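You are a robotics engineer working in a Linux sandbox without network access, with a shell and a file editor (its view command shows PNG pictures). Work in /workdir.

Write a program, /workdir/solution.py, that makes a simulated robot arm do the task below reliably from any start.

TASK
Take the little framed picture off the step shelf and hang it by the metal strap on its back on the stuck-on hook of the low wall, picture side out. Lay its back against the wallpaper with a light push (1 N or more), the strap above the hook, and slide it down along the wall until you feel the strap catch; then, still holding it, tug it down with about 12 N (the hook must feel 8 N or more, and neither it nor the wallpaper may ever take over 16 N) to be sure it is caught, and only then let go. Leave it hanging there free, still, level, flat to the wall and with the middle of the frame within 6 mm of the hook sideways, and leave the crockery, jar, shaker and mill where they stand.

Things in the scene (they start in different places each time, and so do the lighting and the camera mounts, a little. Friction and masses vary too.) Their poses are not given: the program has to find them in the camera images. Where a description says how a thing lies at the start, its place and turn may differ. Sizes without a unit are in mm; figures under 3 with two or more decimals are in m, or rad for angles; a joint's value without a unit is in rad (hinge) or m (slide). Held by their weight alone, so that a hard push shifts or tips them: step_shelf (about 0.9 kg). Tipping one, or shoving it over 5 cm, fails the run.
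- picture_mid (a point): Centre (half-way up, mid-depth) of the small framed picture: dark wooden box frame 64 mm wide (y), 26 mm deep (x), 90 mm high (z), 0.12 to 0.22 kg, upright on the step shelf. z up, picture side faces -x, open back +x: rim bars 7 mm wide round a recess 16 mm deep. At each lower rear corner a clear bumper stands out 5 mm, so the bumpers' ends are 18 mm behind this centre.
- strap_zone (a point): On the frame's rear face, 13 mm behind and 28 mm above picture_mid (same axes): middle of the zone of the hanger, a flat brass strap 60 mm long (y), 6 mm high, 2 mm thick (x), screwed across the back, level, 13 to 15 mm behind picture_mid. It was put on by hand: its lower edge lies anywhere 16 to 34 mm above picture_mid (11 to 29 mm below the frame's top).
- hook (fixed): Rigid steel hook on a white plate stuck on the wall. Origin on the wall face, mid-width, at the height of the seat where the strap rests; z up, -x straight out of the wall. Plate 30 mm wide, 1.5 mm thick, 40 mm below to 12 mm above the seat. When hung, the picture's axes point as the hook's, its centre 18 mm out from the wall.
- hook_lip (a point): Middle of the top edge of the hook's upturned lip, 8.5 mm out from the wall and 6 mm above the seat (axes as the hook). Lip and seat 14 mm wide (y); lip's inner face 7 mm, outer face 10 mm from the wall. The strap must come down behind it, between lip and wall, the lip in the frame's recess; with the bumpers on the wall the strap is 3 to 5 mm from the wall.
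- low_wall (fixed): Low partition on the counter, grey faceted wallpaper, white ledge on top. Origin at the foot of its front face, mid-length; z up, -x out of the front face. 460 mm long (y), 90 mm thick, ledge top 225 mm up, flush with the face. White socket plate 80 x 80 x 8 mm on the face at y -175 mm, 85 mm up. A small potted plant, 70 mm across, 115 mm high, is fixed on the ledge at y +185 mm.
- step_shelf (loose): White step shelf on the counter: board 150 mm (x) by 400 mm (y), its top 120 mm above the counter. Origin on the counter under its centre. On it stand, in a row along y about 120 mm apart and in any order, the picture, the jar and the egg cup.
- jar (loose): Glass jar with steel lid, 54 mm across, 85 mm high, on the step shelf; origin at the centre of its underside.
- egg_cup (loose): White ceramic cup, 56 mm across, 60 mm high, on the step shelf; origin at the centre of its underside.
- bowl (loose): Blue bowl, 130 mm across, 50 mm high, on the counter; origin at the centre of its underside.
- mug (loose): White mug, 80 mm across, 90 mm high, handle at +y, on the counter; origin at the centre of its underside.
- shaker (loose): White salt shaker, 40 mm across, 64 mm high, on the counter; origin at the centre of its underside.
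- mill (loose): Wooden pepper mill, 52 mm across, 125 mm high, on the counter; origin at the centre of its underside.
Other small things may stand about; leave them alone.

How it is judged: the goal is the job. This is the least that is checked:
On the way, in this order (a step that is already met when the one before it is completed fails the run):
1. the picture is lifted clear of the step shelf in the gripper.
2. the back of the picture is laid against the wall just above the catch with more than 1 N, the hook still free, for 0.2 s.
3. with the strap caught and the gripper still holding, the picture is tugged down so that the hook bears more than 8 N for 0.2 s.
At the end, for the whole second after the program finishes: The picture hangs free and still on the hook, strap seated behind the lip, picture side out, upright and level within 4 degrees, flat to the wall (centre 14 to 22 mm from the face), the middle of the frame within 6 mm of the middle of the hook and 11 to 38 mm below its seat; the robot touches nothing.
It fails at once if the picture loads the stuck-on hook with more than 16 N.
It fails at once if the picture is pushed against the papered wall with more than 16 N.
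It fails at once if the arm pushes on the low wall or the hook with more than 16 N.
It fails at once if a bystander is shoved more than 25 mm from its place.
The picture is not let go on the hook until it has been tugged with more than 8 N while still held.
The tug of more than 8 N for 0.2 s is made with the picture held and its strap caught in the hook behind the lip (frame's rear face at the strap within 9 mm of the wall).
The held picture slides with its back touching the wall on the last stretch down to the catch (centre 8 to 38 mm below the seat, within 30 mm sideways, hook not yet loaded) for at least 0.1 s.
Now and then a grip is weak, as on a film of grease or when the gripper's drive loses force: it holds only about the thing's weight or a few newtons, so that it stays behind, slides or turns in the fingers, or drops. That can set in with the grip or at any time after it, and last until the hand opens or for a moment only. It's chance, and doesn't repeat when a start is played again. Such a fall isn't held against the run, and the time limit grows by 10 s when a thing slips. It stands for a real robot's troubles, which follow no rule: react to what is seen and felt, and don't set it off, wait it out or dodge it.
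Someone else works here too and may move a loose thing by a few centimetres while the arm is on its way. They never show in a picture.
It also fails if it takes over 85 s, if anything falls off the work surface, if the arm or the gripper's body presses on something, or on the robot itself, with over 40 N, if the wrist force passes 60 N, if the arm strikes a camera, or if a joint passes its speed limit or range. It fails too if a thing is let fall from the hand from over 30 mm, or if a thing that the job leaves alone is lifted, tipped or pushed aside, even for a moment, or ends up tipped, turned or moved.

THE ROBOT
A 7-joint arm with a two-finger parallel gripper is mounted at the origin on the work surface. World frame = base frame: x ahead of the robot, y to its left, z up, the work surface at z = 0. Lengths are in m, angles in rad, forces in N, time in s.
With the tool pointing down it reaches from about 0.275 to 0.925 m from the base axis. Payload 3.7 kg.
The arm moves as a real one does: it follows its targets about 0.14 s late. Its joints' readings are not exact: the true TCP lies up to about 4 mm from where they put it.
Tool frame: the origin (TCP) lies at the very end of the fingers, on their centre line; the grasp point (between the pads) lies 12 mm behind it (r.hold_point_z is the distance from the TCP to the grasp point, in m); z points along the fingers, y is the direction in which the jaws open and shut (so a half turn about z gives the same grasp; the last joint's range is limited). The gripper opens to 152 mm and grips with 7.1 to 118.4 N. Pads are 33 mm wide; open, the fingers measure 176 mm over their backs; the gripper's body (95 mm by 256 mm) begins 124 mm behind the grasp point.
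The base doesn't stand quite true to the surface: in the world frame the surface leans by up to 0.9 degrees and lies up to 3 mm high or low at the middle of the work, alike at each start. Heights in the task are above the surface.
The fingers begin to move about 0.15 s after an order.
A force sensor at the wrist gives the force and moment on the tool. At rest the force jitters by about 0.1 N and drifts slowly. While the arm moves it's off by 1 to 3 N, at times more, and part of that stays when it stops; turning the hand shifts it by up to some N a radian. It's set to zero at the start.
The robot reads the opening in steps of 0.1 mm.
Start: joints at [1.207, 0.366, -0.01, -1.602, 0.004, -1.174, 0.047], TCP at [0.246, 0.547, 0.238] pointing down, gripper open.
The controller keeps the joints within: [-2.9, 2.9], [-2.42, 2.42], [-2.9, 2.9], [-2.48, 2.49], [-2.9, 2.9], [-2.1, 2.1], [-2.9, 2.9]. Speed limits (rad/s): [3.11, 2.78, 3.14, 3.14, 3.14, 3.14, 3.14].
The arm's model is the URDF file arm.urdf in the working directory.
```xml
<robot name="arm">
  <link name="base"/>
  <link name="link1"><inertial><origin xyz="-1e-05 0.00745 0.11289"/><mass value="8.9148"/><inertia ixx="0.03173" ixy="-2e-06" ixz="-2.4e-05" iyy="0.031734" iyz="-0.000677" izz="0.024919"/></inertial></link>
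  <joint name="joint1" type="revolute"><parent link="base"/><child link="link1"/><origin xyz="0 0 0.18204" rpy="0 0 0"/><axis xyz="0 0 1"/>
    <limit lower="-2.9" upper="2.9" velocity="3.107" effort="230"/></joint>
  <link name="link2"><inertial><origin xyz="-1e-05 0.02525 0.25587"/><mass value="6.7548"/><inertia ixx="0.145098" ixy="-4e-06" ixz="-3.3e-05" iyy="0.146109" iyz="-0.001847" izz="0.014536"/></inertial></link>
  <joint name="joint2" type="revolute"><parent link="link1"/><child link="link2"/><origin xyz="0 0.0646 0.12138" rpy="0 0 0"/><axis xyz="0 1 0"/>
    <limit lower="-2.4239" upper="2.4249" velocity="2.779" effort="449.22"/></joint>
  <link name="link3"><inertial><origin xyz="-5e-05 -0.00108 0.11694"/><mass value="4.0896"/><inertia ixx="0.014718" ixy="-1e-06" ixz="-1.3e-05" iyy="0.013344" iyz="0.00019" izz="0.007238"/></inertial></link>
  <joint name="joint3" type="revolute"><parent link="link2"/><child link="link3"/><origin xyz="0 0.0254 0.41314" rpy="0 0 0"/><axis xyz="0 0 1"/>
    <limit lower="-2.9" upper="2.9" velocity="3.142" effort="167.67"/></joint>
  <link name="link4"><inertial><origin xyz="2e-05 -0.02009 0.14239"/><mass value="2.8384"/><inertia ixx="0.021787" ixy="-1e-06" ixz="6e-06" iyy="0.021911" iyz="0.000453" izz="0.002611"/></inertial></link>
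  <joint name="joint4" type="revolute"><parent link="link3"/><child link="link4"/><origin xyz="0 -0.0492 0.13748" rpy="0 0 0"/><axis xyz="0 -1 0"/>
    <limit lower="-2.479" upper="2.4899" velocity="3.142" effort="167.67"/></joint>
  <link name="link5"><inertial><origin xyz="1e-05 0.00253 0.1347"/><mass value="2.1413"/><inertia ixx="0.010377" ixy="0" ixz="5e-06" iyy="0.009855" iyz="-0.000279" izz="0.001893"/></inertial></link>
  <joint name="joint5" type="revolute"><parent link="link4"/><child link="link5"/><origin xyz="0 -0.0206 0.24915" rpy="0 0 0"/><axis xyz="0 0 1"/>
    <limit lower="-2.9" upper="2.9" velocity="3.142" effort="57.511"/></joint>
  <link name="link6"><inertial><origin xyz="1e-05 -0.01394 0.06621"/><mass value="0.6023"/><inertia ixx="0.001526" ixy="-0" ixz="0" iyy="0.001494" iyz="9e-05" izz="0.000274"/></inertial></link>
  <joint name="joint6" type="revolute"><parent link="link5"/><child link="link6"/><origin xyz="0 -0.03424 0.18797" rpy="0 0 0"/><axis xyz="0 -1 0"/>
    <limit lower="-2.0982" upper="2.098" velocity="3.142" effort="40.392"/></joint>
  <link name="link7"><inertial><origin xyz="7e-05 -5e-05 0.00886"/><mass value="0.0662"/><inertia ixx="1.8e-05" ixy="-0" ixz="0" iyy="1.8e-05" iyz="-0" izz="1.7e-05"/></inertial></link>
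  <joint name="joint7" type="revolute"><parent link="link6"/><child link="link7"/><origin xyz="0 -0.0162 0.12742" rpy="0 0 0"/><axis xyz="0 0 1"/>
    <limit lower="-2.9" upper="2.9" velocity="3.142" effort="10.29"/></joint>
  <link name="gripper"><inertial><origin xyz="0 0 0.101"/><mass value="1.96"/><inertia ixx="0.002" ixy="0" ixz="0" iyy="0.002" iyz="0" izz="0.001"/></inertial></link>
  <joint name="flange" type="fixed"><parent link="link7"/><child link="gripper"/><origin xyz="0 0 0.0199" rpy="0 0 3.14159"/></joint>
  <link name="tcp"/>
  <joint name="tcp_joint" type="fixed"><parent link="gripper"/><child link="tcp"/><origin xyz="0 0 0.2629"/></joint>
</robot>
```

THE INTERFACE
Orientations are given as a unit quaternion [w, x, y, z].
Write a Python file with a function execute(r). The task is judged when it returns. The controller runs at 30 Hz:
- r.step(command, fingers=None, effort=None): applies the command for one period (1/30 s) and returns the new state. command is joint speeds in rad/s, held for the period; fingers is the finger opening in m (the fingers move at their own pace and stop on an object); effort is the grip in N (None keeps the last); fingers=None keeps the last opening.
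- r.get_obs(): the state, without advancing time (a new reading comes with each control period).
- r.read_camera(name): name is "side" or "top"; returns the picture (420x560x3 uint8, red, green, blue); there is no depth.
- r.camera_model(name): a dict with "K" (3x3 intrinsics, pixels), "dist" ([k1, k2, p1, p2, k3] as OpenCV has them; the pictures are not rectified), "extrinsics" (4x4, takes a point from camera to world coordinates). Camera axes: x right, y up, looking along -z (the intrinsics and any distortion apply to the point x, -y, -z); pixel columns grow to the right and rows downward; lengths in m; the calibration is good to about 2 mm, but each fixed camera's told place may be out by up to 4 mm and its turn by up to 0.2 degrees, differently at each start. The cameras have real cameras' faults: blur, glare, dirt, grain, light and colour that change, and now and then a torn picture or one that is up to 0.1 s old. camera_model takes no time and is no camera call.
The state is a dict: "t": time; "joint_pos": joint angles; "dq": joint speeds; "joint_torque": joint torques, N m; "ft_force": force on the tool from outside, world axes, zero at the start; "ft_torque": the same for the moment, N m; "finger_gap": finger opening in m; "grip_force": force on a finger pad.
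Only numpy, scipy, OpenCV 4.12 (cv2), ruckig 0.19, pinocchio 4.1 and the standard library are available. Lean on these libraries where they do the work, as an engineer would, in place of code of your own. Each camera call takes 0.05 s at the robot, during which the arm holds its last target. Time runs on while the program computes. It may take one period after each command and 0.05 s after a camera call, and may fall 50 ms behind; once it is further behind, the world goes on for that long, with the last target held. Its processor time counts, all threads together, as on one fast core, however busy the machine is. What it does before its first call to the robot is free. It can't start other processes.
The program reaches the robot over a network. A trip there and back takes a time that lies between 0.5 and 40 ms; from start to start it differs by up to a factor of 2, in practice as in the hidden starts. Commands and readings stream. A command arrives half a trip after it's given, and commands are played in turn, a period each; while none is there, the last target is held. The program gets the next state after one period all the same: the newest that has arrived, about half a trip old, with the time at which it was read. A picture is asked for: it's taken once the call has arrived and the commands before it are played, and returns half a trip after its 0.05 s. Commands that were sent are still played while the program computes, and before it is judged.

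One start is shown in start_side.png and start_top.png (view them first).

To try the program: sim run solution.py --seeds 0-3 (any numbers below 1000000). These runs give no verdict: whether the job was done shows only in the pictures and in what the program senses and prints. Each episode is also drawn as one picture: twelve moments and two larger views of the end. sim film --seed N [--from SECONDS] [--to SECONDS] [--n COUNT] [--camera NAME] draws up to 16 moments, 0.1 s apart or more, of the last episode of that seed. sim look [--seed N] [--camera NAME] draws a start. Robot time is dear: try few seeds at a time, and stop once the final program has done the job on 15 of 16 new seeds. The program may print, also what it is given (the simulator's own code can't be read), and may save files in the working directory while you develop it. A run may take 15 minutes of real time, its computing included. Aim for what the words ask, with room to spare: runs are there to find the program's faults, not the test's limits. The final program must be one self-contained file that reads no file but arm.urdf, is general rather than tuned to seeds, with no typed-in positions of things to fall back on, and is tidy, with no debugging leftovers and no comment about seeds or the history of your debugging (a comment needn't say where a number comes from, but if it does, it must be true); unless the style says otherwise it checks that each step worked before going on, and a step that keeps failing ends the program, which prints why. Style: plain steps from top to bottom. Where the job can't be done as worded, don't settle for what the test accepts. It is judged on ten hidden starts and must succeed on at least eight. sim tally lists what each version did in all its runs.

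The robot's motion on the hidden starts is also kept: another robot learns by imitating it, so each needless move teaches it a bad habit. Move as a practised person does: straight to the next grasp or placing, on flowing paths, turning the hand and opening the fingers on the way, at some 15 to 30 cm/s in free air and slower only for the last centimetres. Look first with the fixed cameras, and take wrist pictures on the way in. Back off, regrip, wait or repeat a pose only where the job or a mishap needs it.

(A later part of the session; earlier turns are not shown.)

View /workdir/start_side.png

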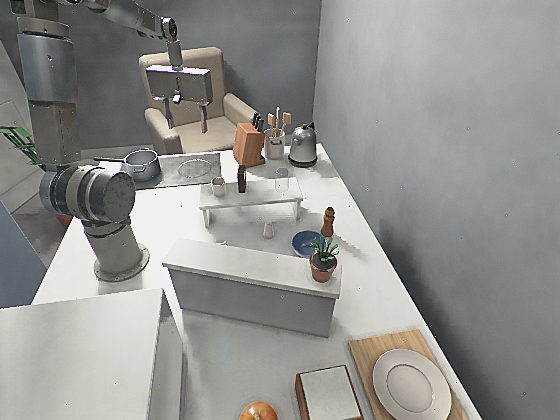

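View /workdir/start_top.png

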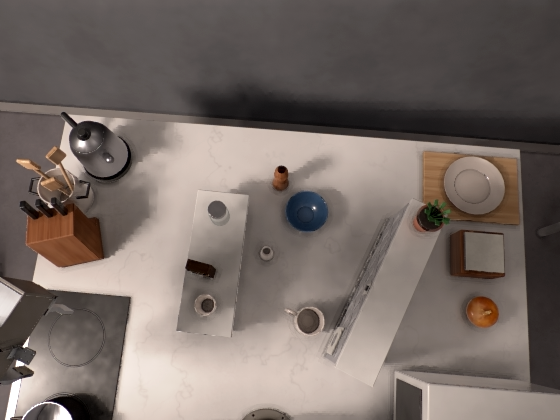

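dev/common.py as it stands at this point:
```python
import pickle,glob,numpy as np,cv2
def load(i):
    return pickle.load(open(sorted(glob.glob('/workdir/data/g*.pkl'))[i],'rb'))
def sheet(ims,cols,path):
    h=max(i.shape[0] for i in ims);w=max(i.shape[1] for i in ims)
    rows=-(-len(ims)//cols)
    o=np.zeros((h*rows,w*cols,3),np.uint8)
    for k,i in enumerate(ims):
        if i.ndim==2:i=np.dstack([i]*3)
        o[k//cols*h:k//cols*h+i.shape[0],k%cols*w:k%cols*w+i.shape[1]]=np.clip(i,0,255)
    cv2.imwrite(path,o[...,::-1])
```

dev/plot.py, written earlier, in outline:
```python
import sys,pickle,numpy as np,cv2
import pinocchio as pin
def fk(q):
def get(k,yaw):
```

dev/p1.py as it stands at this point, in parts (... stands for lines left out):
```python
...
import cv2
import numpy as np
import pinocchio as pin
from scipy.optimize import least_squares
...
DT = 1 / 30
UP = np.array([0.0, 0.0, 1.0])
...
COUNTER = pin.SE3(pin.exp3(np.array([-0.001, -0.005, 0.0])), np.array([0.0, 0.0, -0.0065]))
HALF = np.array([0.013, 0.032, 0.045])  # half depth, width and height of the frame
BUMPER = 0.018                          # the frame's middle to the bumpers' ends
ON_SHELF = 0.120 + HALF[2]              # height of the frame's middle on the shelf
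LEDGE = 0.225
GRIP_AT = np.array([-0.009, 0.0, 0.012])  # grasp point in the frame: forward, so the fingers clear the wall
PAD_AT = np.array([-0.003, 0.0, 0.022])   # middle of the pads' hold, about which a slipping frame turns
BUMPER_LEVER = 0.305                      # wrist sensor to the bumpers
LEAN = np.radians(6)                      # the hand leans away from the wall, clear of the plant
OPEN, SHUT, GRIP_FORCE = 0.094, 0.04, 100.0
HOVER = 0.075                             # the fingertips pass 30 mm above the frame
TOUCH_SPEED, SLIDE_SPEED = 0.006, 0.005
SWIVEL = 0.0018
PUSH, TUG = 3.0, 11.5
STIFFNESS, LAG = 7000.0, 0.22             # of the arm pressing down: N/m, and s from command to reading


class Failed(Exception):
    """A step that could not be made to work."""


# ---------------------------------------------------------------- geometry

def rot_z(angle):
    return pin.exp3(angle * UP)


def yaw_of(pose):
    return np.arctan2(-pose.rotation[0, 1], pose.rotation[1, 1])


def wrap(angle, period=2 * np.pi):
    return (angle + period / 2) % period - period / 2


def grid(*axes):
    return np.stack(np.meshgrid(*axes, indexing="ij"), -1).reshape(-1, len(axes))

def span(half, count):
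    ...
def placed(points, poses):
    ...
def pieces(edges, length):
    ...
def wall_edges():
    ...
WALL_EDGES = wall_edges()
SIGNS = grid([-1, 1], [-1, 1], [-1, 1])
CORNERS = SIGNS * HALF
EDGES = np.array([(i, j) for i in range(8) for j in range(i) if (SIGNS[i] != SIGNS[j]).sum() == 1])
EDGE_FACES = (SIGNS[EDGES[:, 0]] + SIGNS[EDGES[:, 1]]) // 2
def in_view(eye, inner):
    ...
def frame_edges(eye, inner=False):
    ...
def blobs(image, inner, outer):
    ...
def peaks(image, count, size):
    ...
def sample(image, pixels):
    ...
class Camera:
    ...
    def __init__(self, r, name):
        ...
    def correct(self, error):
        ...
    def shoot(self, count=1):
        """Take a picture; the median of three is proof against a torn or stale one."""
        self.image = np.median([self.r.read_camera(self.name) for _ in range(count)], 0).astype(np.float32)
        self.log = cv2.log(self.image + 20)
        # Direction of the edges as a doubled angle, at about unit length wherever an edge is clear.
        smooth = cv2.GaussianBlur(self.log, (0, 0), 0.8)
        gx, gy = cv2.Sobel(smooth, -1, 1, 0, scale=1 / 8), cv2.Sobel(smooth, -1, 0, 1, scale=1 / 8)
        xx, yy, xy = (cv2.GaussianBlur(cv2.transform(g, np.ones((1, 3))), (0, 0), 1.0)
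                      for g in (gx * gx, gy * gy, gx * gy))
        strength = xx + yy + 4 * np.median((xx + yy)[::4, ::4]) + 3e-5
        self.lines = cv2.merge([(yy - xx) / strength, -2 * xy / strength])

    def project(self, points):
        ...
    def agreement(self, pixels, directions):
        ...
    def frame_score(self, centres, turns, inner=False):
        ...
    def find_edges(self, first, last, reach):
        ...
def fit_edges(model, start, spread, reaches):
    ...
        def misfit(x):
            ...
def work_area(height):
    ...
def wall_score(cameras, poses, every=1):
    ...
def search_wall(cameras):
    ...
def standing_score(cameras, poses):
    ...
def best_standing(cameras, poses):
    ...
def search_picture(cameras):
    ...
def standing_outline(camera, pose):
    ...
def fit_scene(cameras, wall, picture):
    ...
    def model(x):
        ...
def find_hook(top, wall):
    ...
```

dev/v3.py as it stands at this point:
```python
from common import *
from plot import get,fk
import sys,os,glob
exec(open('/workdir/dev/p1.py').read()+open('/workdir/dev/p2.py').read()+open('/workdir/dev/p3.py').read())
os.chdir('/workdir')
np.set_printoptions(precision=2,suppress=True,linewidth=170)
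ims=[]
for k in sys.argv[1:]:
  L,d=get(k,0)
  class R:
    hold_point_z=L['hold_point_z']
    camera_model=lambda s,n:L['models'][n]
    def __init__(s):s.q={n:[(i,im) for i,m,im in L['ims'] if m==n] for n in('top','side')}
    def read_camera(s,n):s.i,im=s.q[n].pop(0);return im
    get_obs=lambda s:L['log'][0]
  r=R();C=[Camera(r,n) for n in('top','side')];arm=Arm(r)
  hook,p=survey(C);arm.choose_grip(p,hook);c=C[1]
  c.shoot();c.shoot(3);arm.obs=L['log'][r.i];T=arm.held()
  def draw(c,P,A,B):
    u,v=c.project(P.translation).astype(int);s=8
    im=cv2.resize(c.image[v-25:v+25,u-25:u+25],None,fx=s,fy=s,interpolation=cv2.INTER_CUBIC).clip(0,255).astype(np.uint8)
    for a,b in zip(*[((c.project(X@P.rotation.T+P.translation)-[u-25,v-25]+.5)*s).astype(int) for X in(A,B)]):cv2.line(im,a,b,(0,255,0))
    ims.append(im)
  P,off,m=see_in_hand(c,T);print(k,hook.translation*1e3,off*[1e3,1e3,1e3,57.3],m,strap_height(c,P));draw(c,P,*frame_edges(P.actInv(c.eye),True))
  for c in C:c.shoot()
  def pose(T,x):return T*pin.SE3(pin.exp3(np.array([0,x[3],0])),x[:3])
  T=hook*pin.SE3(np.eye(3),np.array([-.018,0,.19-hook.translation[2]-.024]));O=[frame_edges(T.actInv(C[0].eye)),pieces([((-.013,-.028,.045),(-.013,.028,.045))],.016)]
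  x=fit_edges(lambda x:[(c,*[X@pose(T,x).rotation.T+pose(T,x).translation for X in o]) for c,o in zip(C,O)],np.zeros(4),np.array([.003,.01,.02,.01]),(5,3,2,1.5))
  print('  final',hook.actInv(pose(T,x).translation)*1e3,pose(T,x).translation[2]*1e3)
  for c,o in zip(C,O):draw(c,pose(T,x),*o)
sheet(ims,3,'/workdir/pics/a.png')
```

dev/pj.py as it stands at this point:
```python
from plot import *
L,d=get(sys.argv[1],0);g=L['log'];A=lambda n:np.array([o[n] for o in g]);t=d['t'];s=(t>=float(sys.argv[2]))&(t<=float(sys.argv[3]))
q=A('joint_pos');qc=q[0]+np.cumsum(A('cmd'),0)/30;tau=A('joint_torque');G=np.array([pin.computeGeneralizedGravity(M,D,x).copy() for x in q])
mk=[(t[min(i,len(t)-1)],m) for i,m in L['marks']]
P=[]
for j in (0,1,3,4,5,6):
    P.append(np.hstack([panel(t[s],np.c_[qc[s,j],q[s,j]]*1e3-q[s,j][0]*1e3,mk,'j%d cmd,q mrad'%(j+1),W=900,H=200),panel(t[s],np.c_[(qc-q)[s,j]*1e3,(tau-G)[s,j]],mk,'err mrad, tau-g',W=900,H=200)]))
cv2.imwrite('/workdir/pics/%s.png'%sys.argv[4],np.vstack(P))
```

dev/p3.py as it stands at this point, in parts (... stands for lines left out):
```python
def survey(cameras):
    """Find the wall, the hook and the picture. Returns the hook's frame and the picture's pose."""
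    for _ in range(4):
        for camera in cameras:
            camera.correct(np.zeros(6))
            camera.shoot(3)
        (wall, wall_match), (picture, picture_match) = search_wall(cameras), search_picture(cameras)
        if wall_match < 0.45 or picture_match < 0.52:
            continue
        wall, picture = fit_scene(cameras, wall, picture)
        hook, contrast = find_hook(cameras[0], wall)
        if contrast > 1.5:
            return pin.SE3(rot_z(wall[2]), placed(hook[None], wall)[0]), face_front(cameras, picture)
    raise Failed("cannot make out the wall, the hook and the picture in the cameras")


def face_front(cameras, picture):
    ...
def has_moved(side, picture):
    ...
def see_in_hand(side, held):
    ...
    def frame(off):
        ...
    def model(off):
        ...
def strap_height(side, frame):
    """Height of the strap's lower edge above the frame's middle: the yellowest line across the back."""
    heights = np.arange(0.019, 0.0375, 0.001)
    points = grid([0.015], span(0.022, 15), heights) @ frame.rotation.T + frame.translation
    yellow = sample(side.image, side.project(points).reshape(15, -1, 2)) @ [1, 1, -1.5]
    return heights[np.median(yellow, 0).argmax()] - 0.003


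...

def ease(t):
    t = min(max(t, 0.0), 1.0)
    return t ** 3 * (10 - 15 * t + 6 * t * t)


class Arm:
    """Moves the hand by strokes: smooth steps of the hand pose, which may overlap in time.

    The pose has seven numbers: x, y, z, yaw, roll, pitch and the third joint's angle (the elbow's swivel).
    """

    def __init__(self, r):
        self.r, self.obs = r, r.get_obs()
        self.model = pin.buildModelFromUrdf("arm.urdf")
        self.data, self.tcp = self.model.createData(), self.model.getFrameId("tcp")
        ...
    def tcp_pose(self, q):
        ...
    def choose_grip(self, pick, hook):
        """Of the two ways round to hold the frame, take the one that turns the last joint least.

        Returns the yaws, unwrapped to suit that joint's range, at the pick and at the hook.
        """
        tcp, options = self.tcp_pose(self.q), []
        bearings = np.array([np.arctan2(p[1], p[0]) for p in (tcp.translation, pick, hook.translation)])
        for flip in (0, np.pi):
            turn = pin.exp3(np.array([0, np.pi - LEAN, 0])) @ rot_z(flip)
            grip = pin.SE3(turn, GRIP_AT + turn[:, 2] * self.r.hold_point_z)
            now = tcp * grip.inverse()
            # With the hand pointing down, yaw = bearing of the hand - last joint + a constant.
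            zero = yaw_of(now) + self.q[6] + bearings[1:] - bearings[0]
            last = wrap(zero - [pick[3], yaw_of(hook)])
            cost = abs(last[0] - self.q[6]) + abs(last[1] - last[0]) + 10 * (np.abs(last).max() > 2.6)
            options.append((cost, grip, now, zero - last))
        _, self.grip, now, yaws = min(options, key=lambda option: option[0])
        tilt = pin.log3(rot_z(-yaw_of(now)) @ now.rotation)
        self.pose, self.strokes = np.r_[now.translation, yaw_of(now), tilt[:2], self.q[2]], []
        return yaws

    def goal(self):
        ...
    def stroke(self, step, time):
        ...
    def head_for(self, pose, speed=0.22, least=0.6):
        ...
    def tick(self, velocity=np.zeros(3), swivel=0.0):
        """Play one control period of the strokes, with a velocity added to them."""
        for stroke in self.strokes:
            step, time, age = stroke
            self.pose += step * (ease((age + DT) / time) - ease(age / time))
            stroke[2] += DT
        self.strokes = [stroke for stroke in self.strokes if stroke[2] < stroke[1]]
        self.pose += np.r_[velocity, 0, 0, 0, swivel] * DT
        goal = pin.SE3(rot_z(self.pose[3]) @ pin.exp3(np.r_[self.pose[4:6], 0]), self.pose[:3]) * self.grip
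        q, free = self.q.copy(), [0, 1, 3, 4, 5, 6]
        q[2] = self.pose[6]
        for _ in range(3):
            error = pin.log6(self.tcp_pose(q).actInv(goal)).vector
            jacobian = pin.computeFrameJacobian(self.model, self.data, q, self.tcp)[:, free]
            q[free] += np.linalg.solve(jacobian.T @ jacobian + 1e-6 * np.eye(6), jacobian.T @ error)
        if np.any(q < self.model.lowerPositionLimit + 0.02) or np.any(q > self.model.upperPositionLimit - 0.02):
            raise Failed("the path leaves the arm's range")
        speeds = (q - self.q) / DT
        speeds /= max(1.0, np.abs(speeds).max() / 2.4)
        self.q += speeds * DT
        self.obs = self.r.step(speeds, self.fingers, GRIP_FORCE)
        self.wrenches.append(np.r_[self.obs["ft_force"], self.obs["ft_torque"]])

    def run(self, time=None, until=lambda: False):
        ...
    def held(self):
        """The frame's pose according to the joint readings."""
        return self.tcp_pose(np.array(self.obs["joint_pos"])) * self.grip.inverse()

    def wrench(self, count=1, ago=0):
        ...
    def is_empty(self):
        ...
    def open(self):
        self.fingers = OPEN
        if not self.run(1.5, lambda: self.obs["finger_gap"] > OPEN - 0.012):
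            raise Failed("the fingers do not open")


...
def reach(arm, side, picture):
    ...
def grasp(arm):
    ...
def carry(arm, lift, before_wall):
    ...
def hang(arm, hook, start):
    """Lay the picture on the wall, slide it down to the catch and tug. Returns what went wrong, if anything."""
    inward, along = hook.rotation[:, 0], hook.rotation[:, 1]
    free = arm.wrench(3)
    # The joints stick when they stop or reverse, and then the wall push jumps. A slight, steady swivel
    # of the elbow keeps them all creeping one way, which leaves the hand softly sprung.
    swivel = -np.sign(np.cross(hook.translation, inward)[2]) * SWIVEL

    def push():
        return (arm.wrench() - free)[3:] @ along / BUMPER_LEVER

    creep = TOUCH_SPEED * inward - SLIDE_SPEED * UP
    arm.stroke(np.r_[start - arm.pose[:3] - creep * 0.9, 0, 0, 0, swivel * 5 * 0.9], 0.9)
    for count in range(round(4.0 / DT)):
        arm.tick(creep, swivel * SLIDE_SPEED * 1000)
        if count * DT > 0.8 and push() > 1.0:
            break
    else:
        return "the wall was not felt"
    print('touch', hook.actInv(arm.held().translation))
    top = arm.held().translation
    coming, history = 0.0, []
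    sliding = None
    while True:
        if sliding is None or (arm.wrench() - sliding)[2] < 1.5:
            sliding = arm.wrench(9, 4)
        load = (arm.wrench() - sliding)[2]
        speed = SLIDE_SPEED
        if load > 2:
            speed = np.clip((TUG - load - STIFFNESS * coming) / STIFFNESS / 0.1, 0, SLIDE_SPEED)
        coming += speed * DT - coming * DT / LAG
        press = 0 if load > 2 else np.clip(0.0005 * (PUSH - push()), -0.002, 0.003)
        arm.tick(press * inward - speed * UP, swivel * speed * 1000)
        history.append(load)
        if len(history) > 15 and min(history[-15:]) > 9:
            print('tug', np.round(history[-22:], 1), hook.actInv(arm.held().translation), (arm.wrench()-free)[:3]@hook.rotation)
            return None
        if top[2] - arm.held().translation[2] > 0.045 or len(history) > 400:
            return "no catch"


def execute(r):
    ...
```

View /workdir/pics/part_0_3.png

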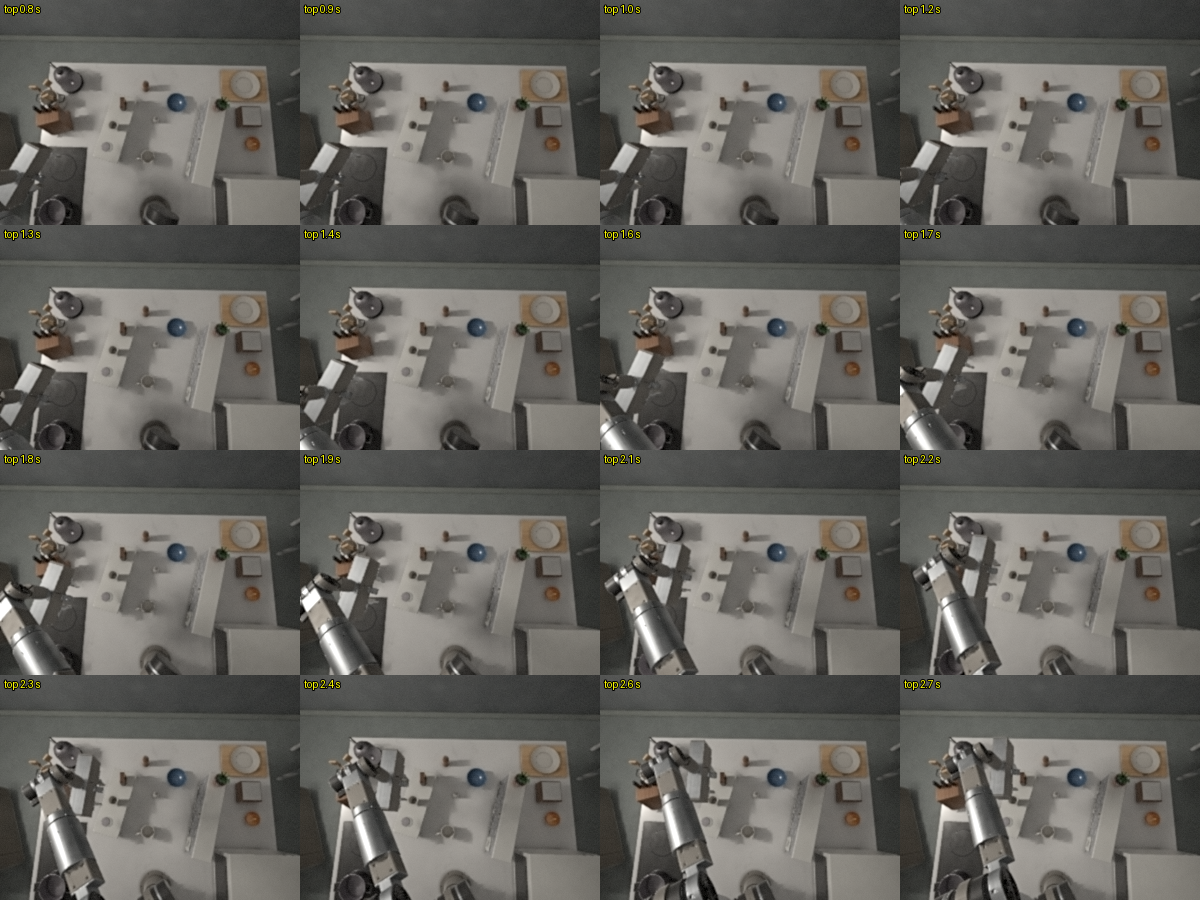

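```bash
cd /workdir/dev; python - <<'E'
s=open('p1.py').read()
s=s.replace('''        """Take a picture; the median of three is proof against a torn or stale one."""
        self.image = np.median([self.r.read_camera(self.name) for _ in range(count)], 0).astype(np.float32)
''','''        """Take a picture; the mean of several has less grain and flicker."""
        self.image = np.mean([self.r.read_camera(self.name) for _ in range(count)], 0, np.float32)
''')
open('p1.py','w').write(s)
E
cat > t11.py <<'E'
from common import *
from plot import get,fk
import sys,os,glob
exec(open('/workdir/dev/p1.py').read()+open('/workdir/dev/p2.py').read()+open('/workdir/dev/p3.py').read())
os.chdir('/workdir')
np.set_printoptions(precision=2,suppress=True,linewidth=170)
for k in '40728 89260 89260_982 85865_987 18419_974 95503_987'.split():
  L,d=get(k,0)
  class R:
    camera_model=lambda s,n:L['models'][n]
    def __init__(s):s.q={n:[(i,im) for i,m,im in L['ims'] if m==n] for n in('top','side')}
    def read_camera(s,n):s.i,im=s.q[n].pop(0);return im
  r=R();C=[Camera(r,n) for n in('top','side')]
  hook,p=survey(C);c=C[1]
  px=c.project(p[:3]+(CORNERS*[1,1,.8]-[0,0,.009])@rot_z(p[3]).T);lo=np.floor(px.min(0)).astype(int)-2;hi=np.ceil(px.max(0)).astype(int)+3
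  ref=c.log[lo[1]:hi[1],lo[0]:hi[0]].copy();c.shoot();m=16
  s=cv2.matchTemplate(c.log[lo[1]-m:hi[1]+m,lo[0]-m:hi[0]+m],ref,cv2.TM_CCOEFF_NORMED)
  print(k,np.array(np.unravel_index(s.argmax(),s.shape))-m,s[m-2:m+3,m],s[m,m-2:m+3])
E
python t11.py
```

```text
40728 [0 0] [0.6  0.78 0.97 0.83 0.71] [0.28 0.55 0.97 0.58 0.32]
89260 [0 0] [0.7  0.81 0.96 0.82 0.71] [0.31 0.52 0.96 0.55 0.37]
89260_982 [0 0] [0.67 0.8  0.96 0.82 0.71] [0.36 0.6  0.96 0.56 0.37]
85865_987 [0 0] [0.61 0.74 0.97 0.74 0.63] [0.44 0.75 0.97 0.72 0.42]
18419_974 [0 0] [0.6  0.76 0.98 0.75 0.62] [0.56 0.78 0.98 0.76 0.53]
95503_987 [0 0] [0.56 0.72 0.94 0.75 0.62] [0.43 0.66 0.94 0.65 0.37]
```

```bash
cd /workdir/dev; sed -i 's/for j in (0,1,3,4,5,6)/for j in range(7)/; s/H=200/H=170/g' pj.py; python pj.py 85865_987 7.3 13 a
```

View /workdir/pics/a.png

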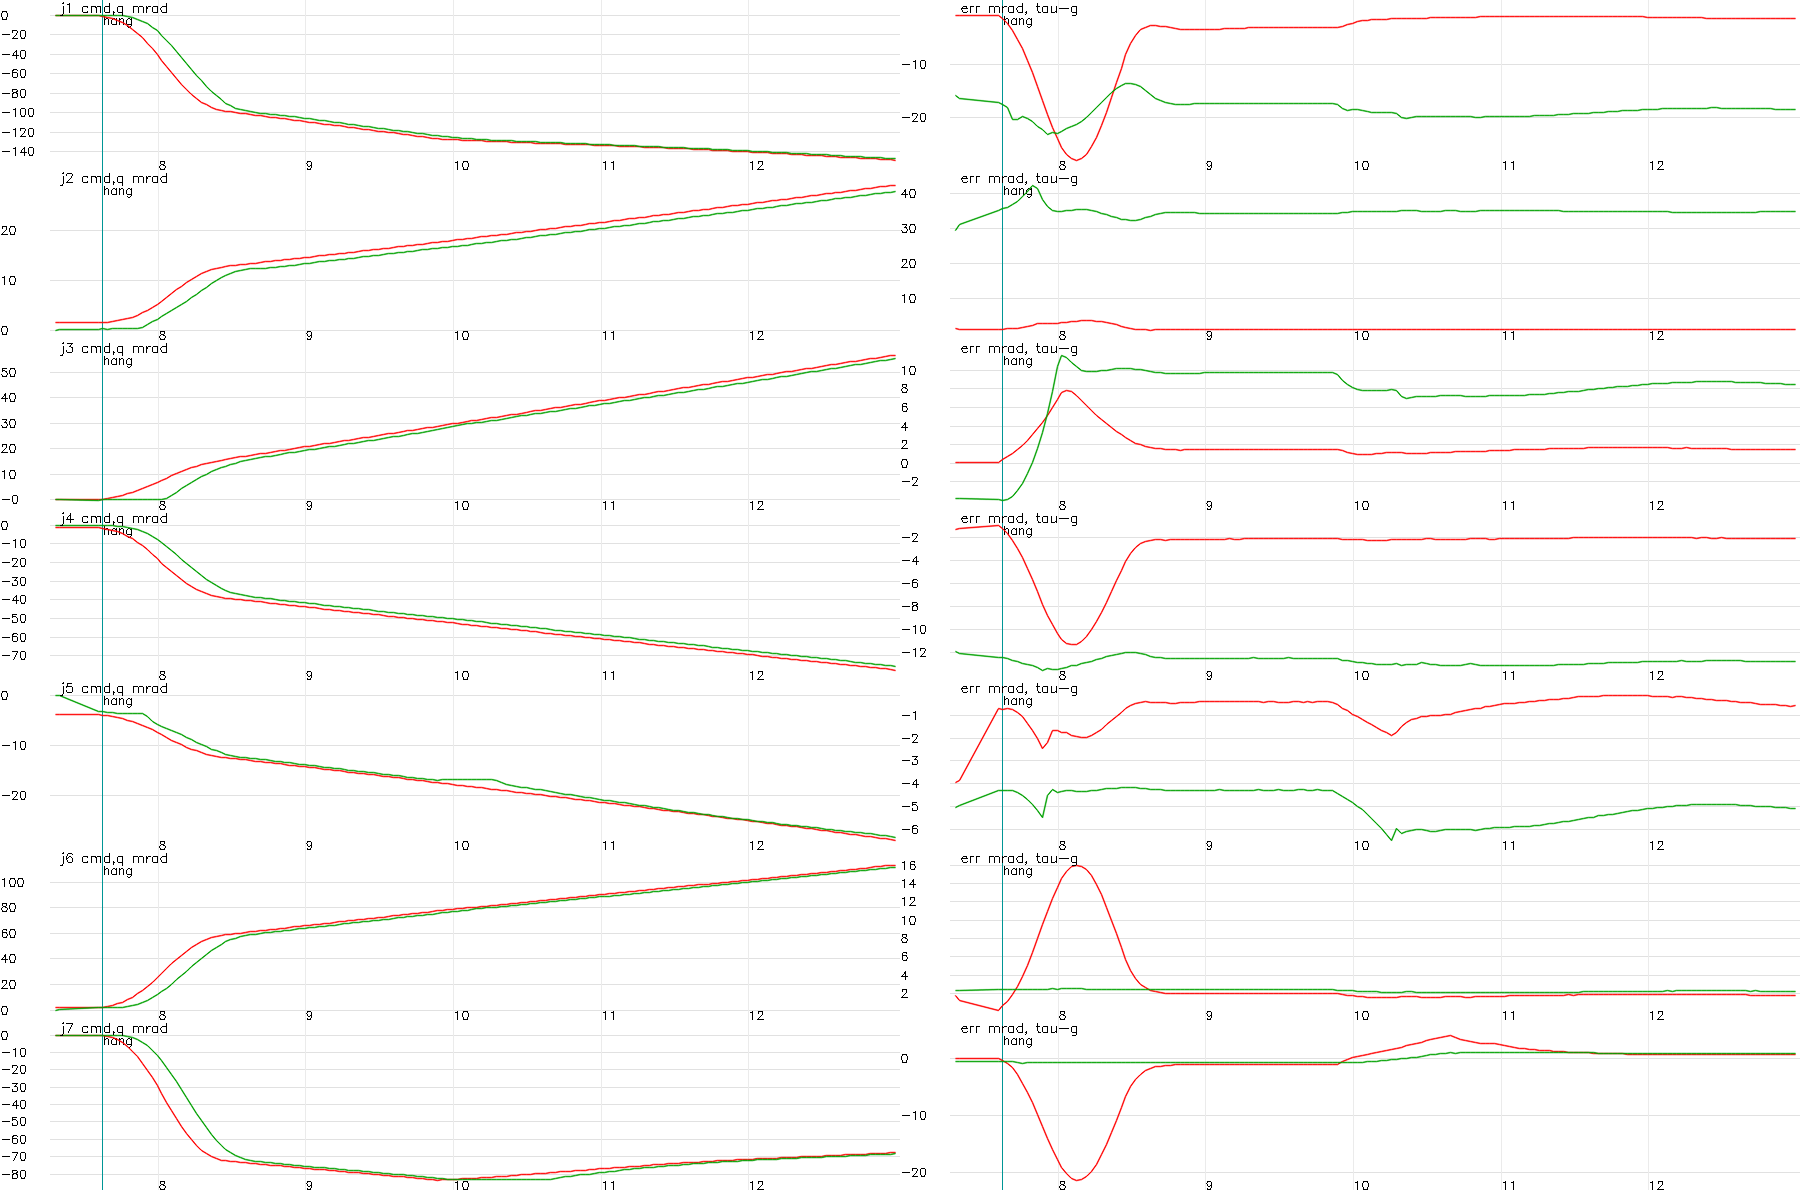

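```bash
cd /workdir; cat > dev/p3.py <<'E'


def survey(cameras):
    """Find the wall, the hook and the picture. Returns the hook's frame and the picture's hand pose."""
    for _ in range(TRIES):
        for camera in cameras:
            camera.correct(np.zeros(6))
            camera.shoot(3)
        (wall, wall_match), (picture, picture_match) = search_wall(cameras), search_picture(cameras)
        if wall_match < 0.45 or picture_match < GOOD_MATCH:
            continue
        wall, picture = fit_scene(cameras, wall, picture)
        hook, contrast = find_hook(cameras[0], wall)
        if contrast > 1.5:
            return pin.SE3(rot_z(wall[2]), placed(hook[None], wall)[0]), face_front(cameras, picture)
    raise Failed("cannot make out the wall, the hook and the picture in the cameras")


def find_picture(cameras):
    """Find the picture on the shelf again, with the cameras' mounts as already corrected."""
    for _ in range(2):
        for camera in cameras:
            camera.shoot(2)
        rough, match = search_picture(cameras)
        if match > GOOD_MATCH:
            outlines = [standing_outline(camera, rough) for camera in cameras]
            picture = fit_edges(lambda x: [(camera, placed(first, x), placed(last, x))
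                                           for camera, (first, last) in zip(cameras, outlines)],
                                rough, np.array([0.02, 0.02, 0.1]), (2.5, 1.5))
            return face_front(cameras, picture)
    return None


def face_front(cameras, picture):
    """The hand pose for the picture on the shelf, turned so that its -x face is the picture side."""
    centre = picture * [1, 1, 0] + ON_SHELF * UP
    return np.r_[centre, picture[2] + np.pi * (facing(cameras, centre, rot_z(picture[2])) < 0)]


def still_there(side, picture, before):
    """Whether the lower part of the picture looks as it did in the side camera's earlier image."""
    corners = side.project(picture[:3] + (CORNERS * [1, 1, 0.7] - 0.3 * HALF * UP) @ rot_z(picture[3]).T)
    (left, top), (right, bottom) = corners.min(0).astype(int) - 2, corners.max(0).astype(int) + 4
    for _ in range(2):
        side.shoot()
        match = cv2.matchTemplate(side.log[top - 1:bottom + 1, left - 1:right + 1],
                                  before[top:bottom, left:right], cv2.TM_CCOEFF_NORMED)
        if match[1, 1] >= max(match.max(), 0.7):
            return True
    return False


def see_in_hand(side, held):
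    """The frame's pose in the side camera, given where the joints put it, and how well that matches."""
    pitches = span(0.8, 17)
    tries = grid([0], span(0.008, 7), np.arange(-0.045, 0.031, 0.0025), pitches)
    turns = np.tile([rot_y(pitch) for pitch in pitches], (len(tries) // len(pitches), 1, 1))
    centres = (tries[:, :3] + PAD_AT - turns @ PAD_AT) @ held.rotation.T + held.translation
    score = side.frame_score(centres, held.rotation @ turns, inner=True)
    rough = tries[np.argmax(score - 0.25 * np.abs(tries[:, 3]) - 2 * np.abs(tries[:, 2]))]

    def frame(off):
        return held * pin.SE3(rot_y(off[3]), off[:3] + PAD_AT - rot_y(off[3]) @ PAD_AT)

    def model(off):
        pose = frame(off)
        return [(side, *(p @ pose.rotation.T + pose.translation for p in edges))]

    edges = frame_edges(frame(rough).actInv(side.eye))
    off = fit_edges(model, rough, np.array([1e-5, 0.004, 0.005, 0.1]), (2, 1.5))
    # One camera cannot tell lower from nearer. The first few mm are more likely the grasp's error in depth.
    sight = held.actInv(side.eye)
    shift = np.clip(0.7 * off[2], -0.005, 0.005)
    off[:3] -= shift * sight / sight[2]
    return frame(off), score.max()


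def strap_height(side, frame):
    """Height of the strap's lower edge above the frame's middle: the yellowest line across the back."""
    heights = np.arange(0.019, 0.0375, 0.001)
    points = grid([0.015], span(0.022, 15), heights) @ frame.rotation.T + frame.translation
    yellow = sample(side.image, side.project(points).reshape(15, -1, 2)) @ [1, 1, -1.5]
    return heights[np.median(yellow, 0).argmax()] - 0.003


# --------------------------------------------------------------------- arm

def ease(t):
    t = min(max(t, 0.0), 1.0)
    return t ** 3 * (10 - 15 * t + 6 * t * t)


def padded(values):
    return np.pad(values, (0, 7 - len(values)))


class Arm:
    """Moves the hand by strokes: smooth steps of the hand pose, which may overlap in time.

    Its pose has seven numbers: x, y, z, yaw, roll, pitch and the third joint's angle (the elbow's swivel).
    """

    def __init__(self, r):
        self.r, self.obs = r, r.get_obs()
        self.model = pin.buildModelFromUrdf("arm.urdf")
        self.data, self.tcp = self.model.createData(), self.model.getFrameId("tcp")
        self.q = np.array(self.obs["joint_pos"], float)
        self.home = self.tcp_pose(self.q).translation
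        self.fingers, self.strokes, self.rate, self.wrenches = None, [], np.zeros(7), [np.zeros(6)]
        self.pose = self.grip = None  # set by choose_grip

    def tcp_pose(self, q):
        pin.framesForwardKinematics(self.model, self.data, q)
        return COUNTER.inverse() * self.data.oMf[self.tcp]

    def choose_grip(self, pick, hook):
        """Of the two ways round to hold the frame, take the one that turns the last joint least.

        Returns the yaws, unwrapped to suit that joint's range, at the pick and at the hook.
        """
        tcp, options = self.tcp_pose(self.q), []
        bearings = np.array([np.arctan2(p[1], p[0]) for p in (tcp.translation, pick, hook.translation)])
        for flip in (0, np.pi):
            turn = rot_y(np.pi - LEAN) @ rot_z(flip)
            grip = pin.SE3(turn, GRIP_AT + turn[:, 2] * self.r.hold_point_z)
            now = tcp * grip.inverse()
            # With the hand pointing down, yaw = bearing of the hand - last joint + a constant.
            zero = yaw_of(now) + self.q[6] + bearings[1:] - bearings[0]
            last = wrap(zero - [pick[3], yaw_of(hook)])
            cost = abs(last[0] - self.q[6]) + abs(last[1] - last[0]) + 10 * (np.abs(last).max() > 2.6)
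            options.append((cost, grip, now, zero - last))
        _, self.grip, now, yaws = min(options, key=lambda option: option[0])
        self.pose, self.strokes = np.r_[numbers(now, yaw_of(now)), self.q[2]], []
        return yaws

    def goal(self):
        return self.pose + sum(step * (1 - ease(age / time)) for step, time, age in self.strokes)

    def stroke(self, step, time):
        self.strokes.append([padded(step), time, 0.0])

    def head_for(self, pose, speed=0.22, least=0.6):
        """Add the stroke that ends at (x, y, z, yaw[, roll, pitch]); returns how long it takes."""
        step = (padded(pose) - self.goal())[:6]
        time = max(least, np.linalg.norm(step[:3]) / speed, np.abs(step[3:]).max() / 1.1)
        self.stroke(step, time)
        return time

    def tick(self, velocity=(0.0,), swivel=0.0):
        """Play one control period of the strokes, with a velocity added to them."""
        self.rate = padded(velocity) + swivel * np.eye(7)[6]
        for stroke in self.strokes:
            step, time, age = stroke
            self.rate += step * (ease((age + DT) / time) - ease(age / time)) / DT
            stroke[2] += DT
        self.strokes = [stroke for stroke in self.strokes if stroke[2] < stroke[1]]
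        self.pose += self.rate * DT

        goal = pin.SE3(rot_z(self.pose[3]) @ pin.exp3(np.r_[self.pose[4:6], 0]), self.pose[:3]) * self.grip
        q, free = self.q.copy(), [0, 1, 3, 4, 5, 6]
        q[2] = self.pose[6]
        for _ in range(3):
            error = pin.log6(self.tcp_pose(q).actInv(goal)).vector
            jacobian = pin.computeFrameJacobian(self.model, self.data, q, self.tcp)[:, free]
            q[free] += np.linalg.solve(jacobian.T @ jacobian + 1e-6 * np.eye(6), jacobian.T @ error)
        if np.any(q < self.model.lowerPositionLimit + 0.02) or np.any(q > self.model.upperPositionLimit - 0.02):
            raise Failed("the path leaves the arm's range")
        speeds = (q - self.q) / DT
        speeds /= max(1.0, np.abs(speeds).max() / 2.4)
        self.q += speeds * DT
        self.obs = self.r.step(speeds, self.fingers, GRIP_FORCE)
        self.wrenches.append(np.r_[self.obs["ft_force"], self.obs["ft_torque"]])

    def run(self, time=None, until=lambda: False):
        """Play for a time, or to the end of the strokes. If until() holds first, brake and return True."""
        if time is None:
            time = max([length - age for _, length, age in self.strokes], default=0) + DT
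        for _ in range(round(time / DT)):
            self.tick()
            if until():
                self.brake()
                return True
        return False

    def brake(self):
        """Give up the strokes and come to rest, the sooner the slower the hand goes."""
        rate, self.strokes = self.rate, []
        for share in np.linspace(1, 0, 2 + int(np.linalg.norm(rate[:3]) / 0.05))[1:-1]:
            self.tick(share * rate)

    def held(self):
        """The frame's pose according to the joint readings."""
        return self.tcp_pose(np.array(self.obs["joint_pos"])) * self.grip.inverse()

    def wrench(self, count=1, ago=0):
        return np.median(self.wrenches[-count - ago:len(self.wrenches) - ago], 0)

    def is_empty(self):
        return self.obs["finger_gap"] < 2 * HALF[1] - 0.006

    def is_firm(self):
        return self.obs["grip_force"] > 0.7 * GRIP_FORCE

    def open(self):
        self.fingers = OPEN
        if not self.run(1.5, lambda: self.obs["finger_gap"] > OPEN - 0.012):
            raise Failed("the fingers do not open")


# ------------------------------------------------------------------- steps

def reach(arm, side, picture):
    """Bring the open fingers down round the picture on the shelf."""
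    before = side.log
    arm.fingers = OPEN
    time = arm.head_for(picture + [0, 0, HOVER, 0], least=1.1)
    arm.run(time - 0.55)
    arm.stroke(-0.015 * UP, 0.9)
    arm.run(0.35)
    if not still_there(side, picture, before):
        arm.run()
        raise Mishap("the picture has been moved")
    arm.head_for(picture, least=0.9)
    arm.run(0.3)
    free = arm.wrench(5)
    if arm.run(until=lambda: (arm.wrench() - free)[2] > 8):
        raise Mishap("the fingers met something on the way down")


def grasp(arm):
    """Close gently on the frame's sides, and once more if the grip stays weak."""
    for _ in range(TRIES):
        for gap in np.arange(OPEN - 0.008, 2 * HALF[1] - 0.004, -0.002):
            arm.fingers = gap
            arm.tick()
        arm.fingers = SHUT
        firm = arm.run(0.6, arm.is_firm)
        if abs(arm.obs["finger_gap"] - 2 * HALF[1]) > 0.003:
            raise Mishap("the fingers did not close on the frame's sides")
        if firm:
            return
        print("the grip is weak: gripping again")
        arm.open()
    raise Failed("the grip stays weak")


def carry(arm, lift, goal):
    """Lift the picture, take it across and come down to the goal in one sweep."""
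    arm.stroke(lift * UP, 1.1)
    lost = arm.run(0.5, arm.is_empty)
    if not lost:
        time = arm.head_for(np.r_[goal[:2], arm.goal()[2], goal[3]], speed=0.2, least=1.2)
        lost = arm.run(max(0.6 * time, time - 1.0), arm.is_empty)
    if not lost:
        arm.head_for(goal, least=1.0)
        lost = arm.run(until=arm.is_empty)
    if lost:
        raise Mishap("the picture slipped out of the fingers")


def inspect(arm, side):
    """See how the picture sits in the fingers. Returns its pose relative to the hand's, and the strap's height."""
    for _ in range(TRIES):
        arm.run(0.1)
        side.shoot(2)
        arm.tick()
        seen, match = see_in_hand(side, arm.held())
        if arm.is_empty():
            raise Mishap("the picture slipped out of the fingers")
        if match > 0.45:
            back = facing([side], seen.translation, seen.rotation) > -0.08
            print('  match', match, facing([side], seen.translation, seen.rotation))
            return arm.held().actInv(seen) * pin.SE3(rot_z(0 if back else np.pi), np.zeros(3)), strap_height(side, seen)
    raise Failed("cannot make out the picture in the fingers")


def sits_true(in_hand):
    """Whether the picture sits as it was gripped, to within what the side camera can tell."""
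    pitch = pin.log3(in_hand.rotation)[1] - PITCH_BIAS
    return in_hand.rotation[0, 0] > 0 and abs(pitch) < np.radians(2.2) and abs(in_hand.translation[2]) < 0.008


class WallFeel:
    """Slow moves of the held picture at the wall, and the push on it.

    The joints stick when they stop or reverse, and the push then jumps. A slight, steady swivel of the
    elbow keeps them all creeping one way, which leaves the hand softly sprung.
    """

    def __init__(self, arm, hook):
        self.arm, self.free = arm, arm.wrench(3)
        self.inward, self.along = hook.rotation[:, 0], hook.rotation[:, 1]
        self.swivel = -np.sign(np.cross(hook.translation, self.inward)[2]) * SWIVEL

    def push(self):
        """Taken from the wrist's moment, which is much quieter than its force."""
        return (self.arm.wrench() - self.free)[3:] @ self.along / BUMPER_LEVER

    def press(self, target):
        """The speed towards the wall that brings the push to the target."""
        return np.clip(0.0004 * (target - self.push()), -0.003, 0.002)

    def move(self, inward, down):
        self.arm.tick(inward * self.inward - down * UP, self.swivel * abs(down))


def lay_on_wall(arm, feel, start):
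    """Go to start, a little off the wall, and on inwards and down until the bumpers touch."""
    time = 0.9
    creep = TOUCH_SPEED * feel.inward - SLIDE_SPEED * UP
    arm.stroke(np.r_[start - arm.pose[:3] - creep * time, 0, 0, 0, feel.swivel * SLIDE_SPEED * time], time)
    for _ in range(round((time + 2.2 * STANDOFF / TOUCH_SPEED) / DT)):
        feel.move(TOUCH_SPEED, SLIDE_SPEED)
        if feel.push() > (3.0 if arm.strokes else 1.0):
            arm.strokes = []
            return
    raise Slipped("the wall was not felt")


def slide_and_tug(arm, feel, lowest):
    """Slide down the wall until the strap catches, and go straight on into the tug."""
    touch, caught = arm.held().translation, None
    sliding, coming, loads = None, 0.0, []
    for _ in range(round(15 / DT)):
        here = arm.held().translation
        if len(loads) < 12 or loads[-1] < 1.5:
            sliding = arm.wrench(9, 4 if len(loads) >= 12 else 0)  # weight and wall friction, before the catch
        load = (arm.wrench() - sliding)[2]
        loads.append(load)
        if len(loads) >= 13 and min(loads[-13:]) > 9:
            print('  tug', np.round(loads[-20:], 1), (arm.wrench() - feel.free)[:3] @ np.c_[feel.inward, feel.along, UP], 'advance', (here - touch) @ feel.inward)
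            return
        if load < 2.5:
            caught, down, inward = None, SLIDE_SPEED, feel.press(PUSH)
            if (here - touch) @ feel.inward > 0.0022:
                raise Slipped("the picture turned in the fingers against the wall")
        else:
            # The arm lags, so part of the load is still to come from the travel already commanded.
            down, inward = np.clip(((TUG - load) / STIFFNESS - coming) / 0.1, 0, SLIDE_SPEED), 0.0
            caught = here[2] if caught is None else caught
            if caught - here[2] > 0.004:
                raise Slipped("the fingers slid down the frame in the tug")
        if here[2] < lowest or arm.is_empty():
            break
        coming += (down - coming / LAG) * DT
        feel.move(inward, down)
    raise Slipped("no firm catch was felt")


def unhook(arm, feel, goal):
    """Ease off the wall, lift the strap clear of the lip and come away."""
    clear = arm.held().translation[2] + 0.016
    for _ in range(round(4 / DT)):
        if arm.held().translation[2] < clear:
            arm.tick(min(feel.press(0.5), 0) * 2 * feel.inward + 0.015 * UP, feel.swivel * SLIDE_SPEED * 2)
    arm.head_for(goal, least=1.0)
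    arm.run()


def set_on_ledge(arm, hook, hang_yaw, in_hand):
    """Stand the picture upright on the wall's ledge, back to the rear, and let go. Returns its hand pose."""
    spot = hook.act(np.array([0.04, 0, 0])) * [1, 1, 0] + (LEDGE + HALF[2]) * UP
    hand = pin.SE3(hook.rotation, spot) * in_hand.inverse()
    yaw = hang_yaw + np.pi * np.sign(arm.q[6]) * (in_hand.rotation[0, 0] < 0)
    above = numbers(hand, yaw) + [0, 0, 0.03, 0, 0, 0]
    arm.stroke((above[2] - arm.pose[2]) * UP, 0.9)
    arm.run(0.55)
    arm.run(arm.head_for(above, least=1.1) - 0.2)
    arm.stroke(-0.02 * UP, 0.8)
    for _ in range(round(0.9 / DT)):
        arm.tick(-0.004 * UP)
    free = arm.wrench(5)
    for _ in range(round(6 / DT)):
        arm.tick(-0.004 * UP)
        if arm.is_empty():
            raise Mishap("the picture slipped out of the fingers")
        if (arm.wrench(2) - free)[2] > 1.5:
            break
    arm.open()
    return np.r_[spot, hang_yaw]


def let_go(arm, hook):
    arm.open()
    arm.stroke(hook.rotation @ [-0.1, 0, 0.09], 1.0)
    arm.run(1.1)


def hangs(cameras, hook, strap):
    """Whether either camera shows the frame where it should hang."""
    spots = grid([-BUMPER], span(0.006, 7), span(0.009, 7) - strap) @ hook.rotation.T + hook.translation
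    turns = np.broadcast_to(hook.rotation, (len(spots), 3, 3))
    for camera in cameras:
        camera.shoot()
    score = [camera.frame_score(spots, turns).max() for camera in cameras]
    print('  hangs', score)
    return max(score) > 0.45


def look_again(arm, cameras):
    """Open, get out of the top camera's way and find the picture on the shelf."""
    arm.open()
    arm.stroke(max(ON_SHELF + HOVER - arm.pose[2], 0) * UP, 0.7)
    arm.run(0.5)
    for distance in (0.16, 1.0):
        way = (arm.home - arm.goal()[:3]) * [1, 1, 0]
        way *= min(1.0, distance / max(np.linalg.norm(way), 1e-6))
        arm.stroke(way, max(0.9, np.linalg.norm(way) / 0.22))
        arm.run()
        picture = find_picture(cameras)
        if picture is not None:
            return picture
    raise Failed("the picture no longer stands on the shelf")


def hang_picture(r):
    arm = Arm(r)
    cameras = [Camera(r, "top"), Camera(r, "side")]
    side = cameras[1]
    hook, picture = survey(cameras)
    print('  hook', hook.translation, yaw_of(hook), 'picture', picture)

    for _ in range(TRIES + 1):
        picture[3], hang_yaw = arm.choose_grip(picture, hook)
        before_wall = np.r_[hook.act(np.array([-BUMPER - 0.045, 0, 0.042])), hang_yaw]
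        on_shelf = picture[2] < LEDGE
        try:
            if on_shelf:
                reach(arm, side, picture)
            else:
                arm.head_for(picture)
                arm.run()
            grasp(arm)
            carry(arm, 0.11 if on_shelf else 0.025, before_wall)

            in_hand, strap = inspect(arm, side)
            print('  in hand', in_hand.translation * 1e3, np.degrees(pin.log3(in_hand.rotation)), 'strap', strap)
            if sits_true(in_hand) and arm.is_firm():
                # The hand's position with the picture hung.
                hung = hook.act(np.array([-BUMPER, 0, -strap]) - in_hand.translation)
                feel = WallFeel(arm, hook)
                try:
                    lay_on_wall(arm, feel, hung + hook.rotation @ [-STANDOFF, 0, 0.028])
                    print('  touch', (arm.held().translation - hung) @ hook.rotation * 1e3)
                    slide_and_tug(arm, feel, lowest=hung[2] - 0.015)
                    print('  catch', (arm.held().translation - hung) @ hook.rotation * 1e3)
                    break
                except Slipped as reason:
                    print(f"{reason}: taking the picture off the wall")
                    unhook(arm, feel, before_wall)
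                    in_hand, _ = inspect(arm, side)
                    print('  in hand', in_hand.translation * 1e3, np.degrees(pin.log3(in_hand.rotation)))
            print("the grip is not right: standing the picture on the ledge to take a new one")
            picture = set_on_ledge(arm, hook, hang_yaw, in_hand)
        except Mishap as reason:
            print(f"{reason}: looking again")
            picture = look_again(arm, cameras)
    else:
        raise Failed("the picture could not be hung in several tries")

    let_go(arm, hook)
    if not hangs(cameras, hook, strap):
        raise Failed("the picture was let go after the tug, but the cameras do not show it on the hook")


def execute(r):
    np.set_printoptions(precision=3, suppress=True, linewidth=200)
    try:
        hang_picture(r)
        print("the picture hangs on the hook")
    except Failed as reason:
        print(f"stopped: {reason}")
E
python - <<'E'
s=open('/workdir/dev/p1.py').read()
s=s.replace("SWIVEL = 0.0018\nPUSH, TUG = 3.0, 11.5\n","STANDOFF = 0.009\nSWIVEL = 1.8\nPUSH, TUG = 3.0, 12.2\nPITCH_BIAS = np.radians(1.3)\nGOOD_MATCH = 0.55\nTRIES = 4\n")
s=s.replace('''    """A step that could not be made to work."""
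''','''    """A step that cannot be made to work: ends the program."""


class Mishap(Exception):
    """The picture is not in the fingers: it has to be found again."""


class Slipped(Exception):
    """The picture is still held, but the grip or the catch is no good."""
''')
s=s.replace('''def yaw_of(pose):
    return np.arctan2(-pose.rotation[0, 1], pose.rotation[1, 1])
''','''def rot_y(angle):
    return pin.exp3(np.array([0.0, angle, 0.0]))


def yaw_of(pose):
    return np.arctan2(-pose.rotation[0, 1], pose.rotation[1, 1])


def numbers(pose, yaw):
    """A nearly upright pose with the given yaw as x, y, z, yaw, roll, pitch."""
    return np.r_[pose.translation, yaw, pin.log3(rot_z(-yaw) @ pose.rotation)[:2]]
''').replace('''def wrap(angle, period=2 * np.pi):
    return (angle + period / 2) % period - period / 2''','''def wrap(angle):
    return (angle + np.pi) % (2 * np.pi) - np.pi''')
open('/workdir/dev/p1.py','w').write(s)
E
cat > dev/go.sh <<'E'
cd /workdir; cat dev/p1.py dev/p2.py dev/p3.py $2 dev/harness.py > dev/run.py; sim run dev/run.py --seeds $1 | grep -v "drawn\|printed:" | sed 's/(forces smoothed.*limit)//'
E
bash dev/go.sh 2-7
```

```text
seed 2: ran (17.12 s, 0.17 s of it while the program computed)
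  peaks : {'wrist_N': 13.97, 'joint_speed': 0.51}
      hook [ 0.445 -0.24   0.189] -1.9430248626065703 picture [0.562 0.362 0.165 5.38 ]
      match 0.79000044 0.3
      in hand [-2.744  9.072  0.778] [-0.     2.086 -0.   ] strap 0.034000000000000016
      touch [ 2.049  0.616 19.367]
      tug [ 0.2  0.  -0.1 -0.  -0.3  7.1  9.  10.6 12.  12.7 13.4 13.5 13.6 13.9 13.9 13.8 13.9 13.8 13.9 13.9] [-4.937 -2.783 14.582] advance 0.00013117646509082994
      catch [2.18  0.658 2.223]
      hangs [np.float32(0.817921), np.float32(0.21038553)]
    the picture hangs on the hook
    log 85865_526
seed 3: ran (24.19 s, 0.2 s of it while the program computed)
  peaks : {'wrist_N': 6.9, 'joint_speed': 0.39}
      hook [ 0.424 -0.232  0.198] -1.8077890642072547 picture [0.62  0.202 0.165 4.763]
      match 0.83603036 0.12428025454282761
      in hand [ -1.46   -0.431 -13.007] [-0.   17.47  0.  ] strap 0.032000000000000015
    the grip is not right: standing the picture on the ledge to take a new one
    the fingers did not close on the frame's sides: looking again
    stopped: the picture no longer stands on the shelf
    WEAK [ 4.417 16.067] 4 0.05760656436905265
    log 18419_535
seed 4: ran (18.88 s, 0.17 s of it while the program computed)
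  peaks : {'wrist_N': 10.28, 'joint_speed': 0.58}
      hook [ 0.527 -0.313  0.198] -1.94948636620668 picture [0.675 0.211 0.165 1.535]
      match 0.7127243 0.3
      in hand [ 3.829 -2.758 -2.036] [0.    1.355 0.   ] strap 0.02800000000000001
      touch [-1.252  0.582 22.12 ]
      tug [ 0.3  0.3  0.4  4.5  6.4  7.4  8.6  9.3  9.3  9.7  9.9 10.  10.1  9.9 10.1  9.7  9.8  9.8  9.7  9.8] [-3.501 -1.818 10.514] advance 0.0001631391974408273
      catch [-1.089  0.623 -1.08 ]
      hangs [np.float32(0.80327576), np.float32(0.30896467)]
    the picture hangs on the hook
    log 95503_528
seed 5: ran (32.15 s, 0.18 s of it while the program computed)
  peaks : {'wrist_N': 11.49, 'joint_speed': 0.38}
      hook [ 0.546 -0.239  0.195] -1.8915882053298714 picture [0.432 0.292 0.165 3.702]
    the picture slipped out of the fingers: looking again
      match 0.80060154 0.19655300974845885
      in hand [ 2.582 -1.849 -1.577] [ 0.     2.733 -0.   ] strap 0.034000000000000016
    the grip is not right: standing the picture on the ledge to take a new one
      match 0.7947113 0.16722084879875182
      in hand [-0. -0.  0.] [0. 0. 0.] strap 0.032000000000000015
      touch [-0.792  0.589 21.869]
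      tug [ 0.4  0.3  0.3  0.2  4.7  6.7  7.8  9.1  9.8  9.9 10.4 10.4 10.5 10.6 10.7 10.6 10.6 10.7 10.6 10.7] [-5.431 -2.287 11.916] advance 0.00021571533199750257
      catch [-0.576  0.645 -5.169]
      hangs [np.float32(0.84858257), np.float32(0.25236255)]
    the picture hangs on the hook
    WEAK [ 3.533 18.267] 167 55.08906662464142
    log 78845_547
seed 6: ran (18.03 s, 0.19 s of it while the program computed)
  peaks : {'wrist_N': 11.32, 'joint_speed': 0.36}
      hook [ 0.552 -0.235  0.199] -1.8640439288594746 picture [0.64  0.302 0.165 0.22 ]
      match 0.81497395 0.28604619596153497
      in hand [-0.274 -0.328 -0.24 ] [-0.     1.777  0.   ] strap 0.02800000000000001
      touch [ 0.203  0.567 20.955]
      tug [ 0.2  0.3  0.2  2.9  6.4  7.3  8.6  9.4  9.7  9.8  9.9 10.   9.9 10.  10.  10.  10.  10.1 10.2 10.2] [-5.014 -1.535 11.153] advance 0.00017414320272932167
      catch [ 0.377  0.648 -1.986]
      hangs [np.float32(0.79655707), np.float32(0.21157126)]
    the picture hangs on the hook
    log 59301_540
seed 7: ran (16.97 s, 0.17 s of it while the program computed)
  peaks : {'wrist_N': 10.98, 'joint_speed': 0.25}
      hook [ 0.519 -0.223  0.19 ] -1.9054144050299089 picture [0.567 0.227 0.165 4.186]
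      match 0.8795526 -0.021610473096370694
      in hand [-0.089 -3.115 -0.411] [0.    2.284 0.   ] strap 0.030000000000000016
      touch [ 2.136  0.61  19.35 ]
      tug [-0.1 -0.1 -0.  -0.   3.3  6.4  7.5  9.1 10.  10.7 11.2 11.5 11.6 11.6 11.6 11.5 11.6 11.6 11.6 11.5] [-3.741 -2.076 12.158] advance 7.900770622166644e-05
      catch [2.215 0.646 2.416]
      hangs [np.float32(0.84851146), np.float32(0.38131252)]
    the picture hangs on the hook
    WEAK [4.15  4.183] 2 33.06841959703888
    log 63086_541
6 run
```

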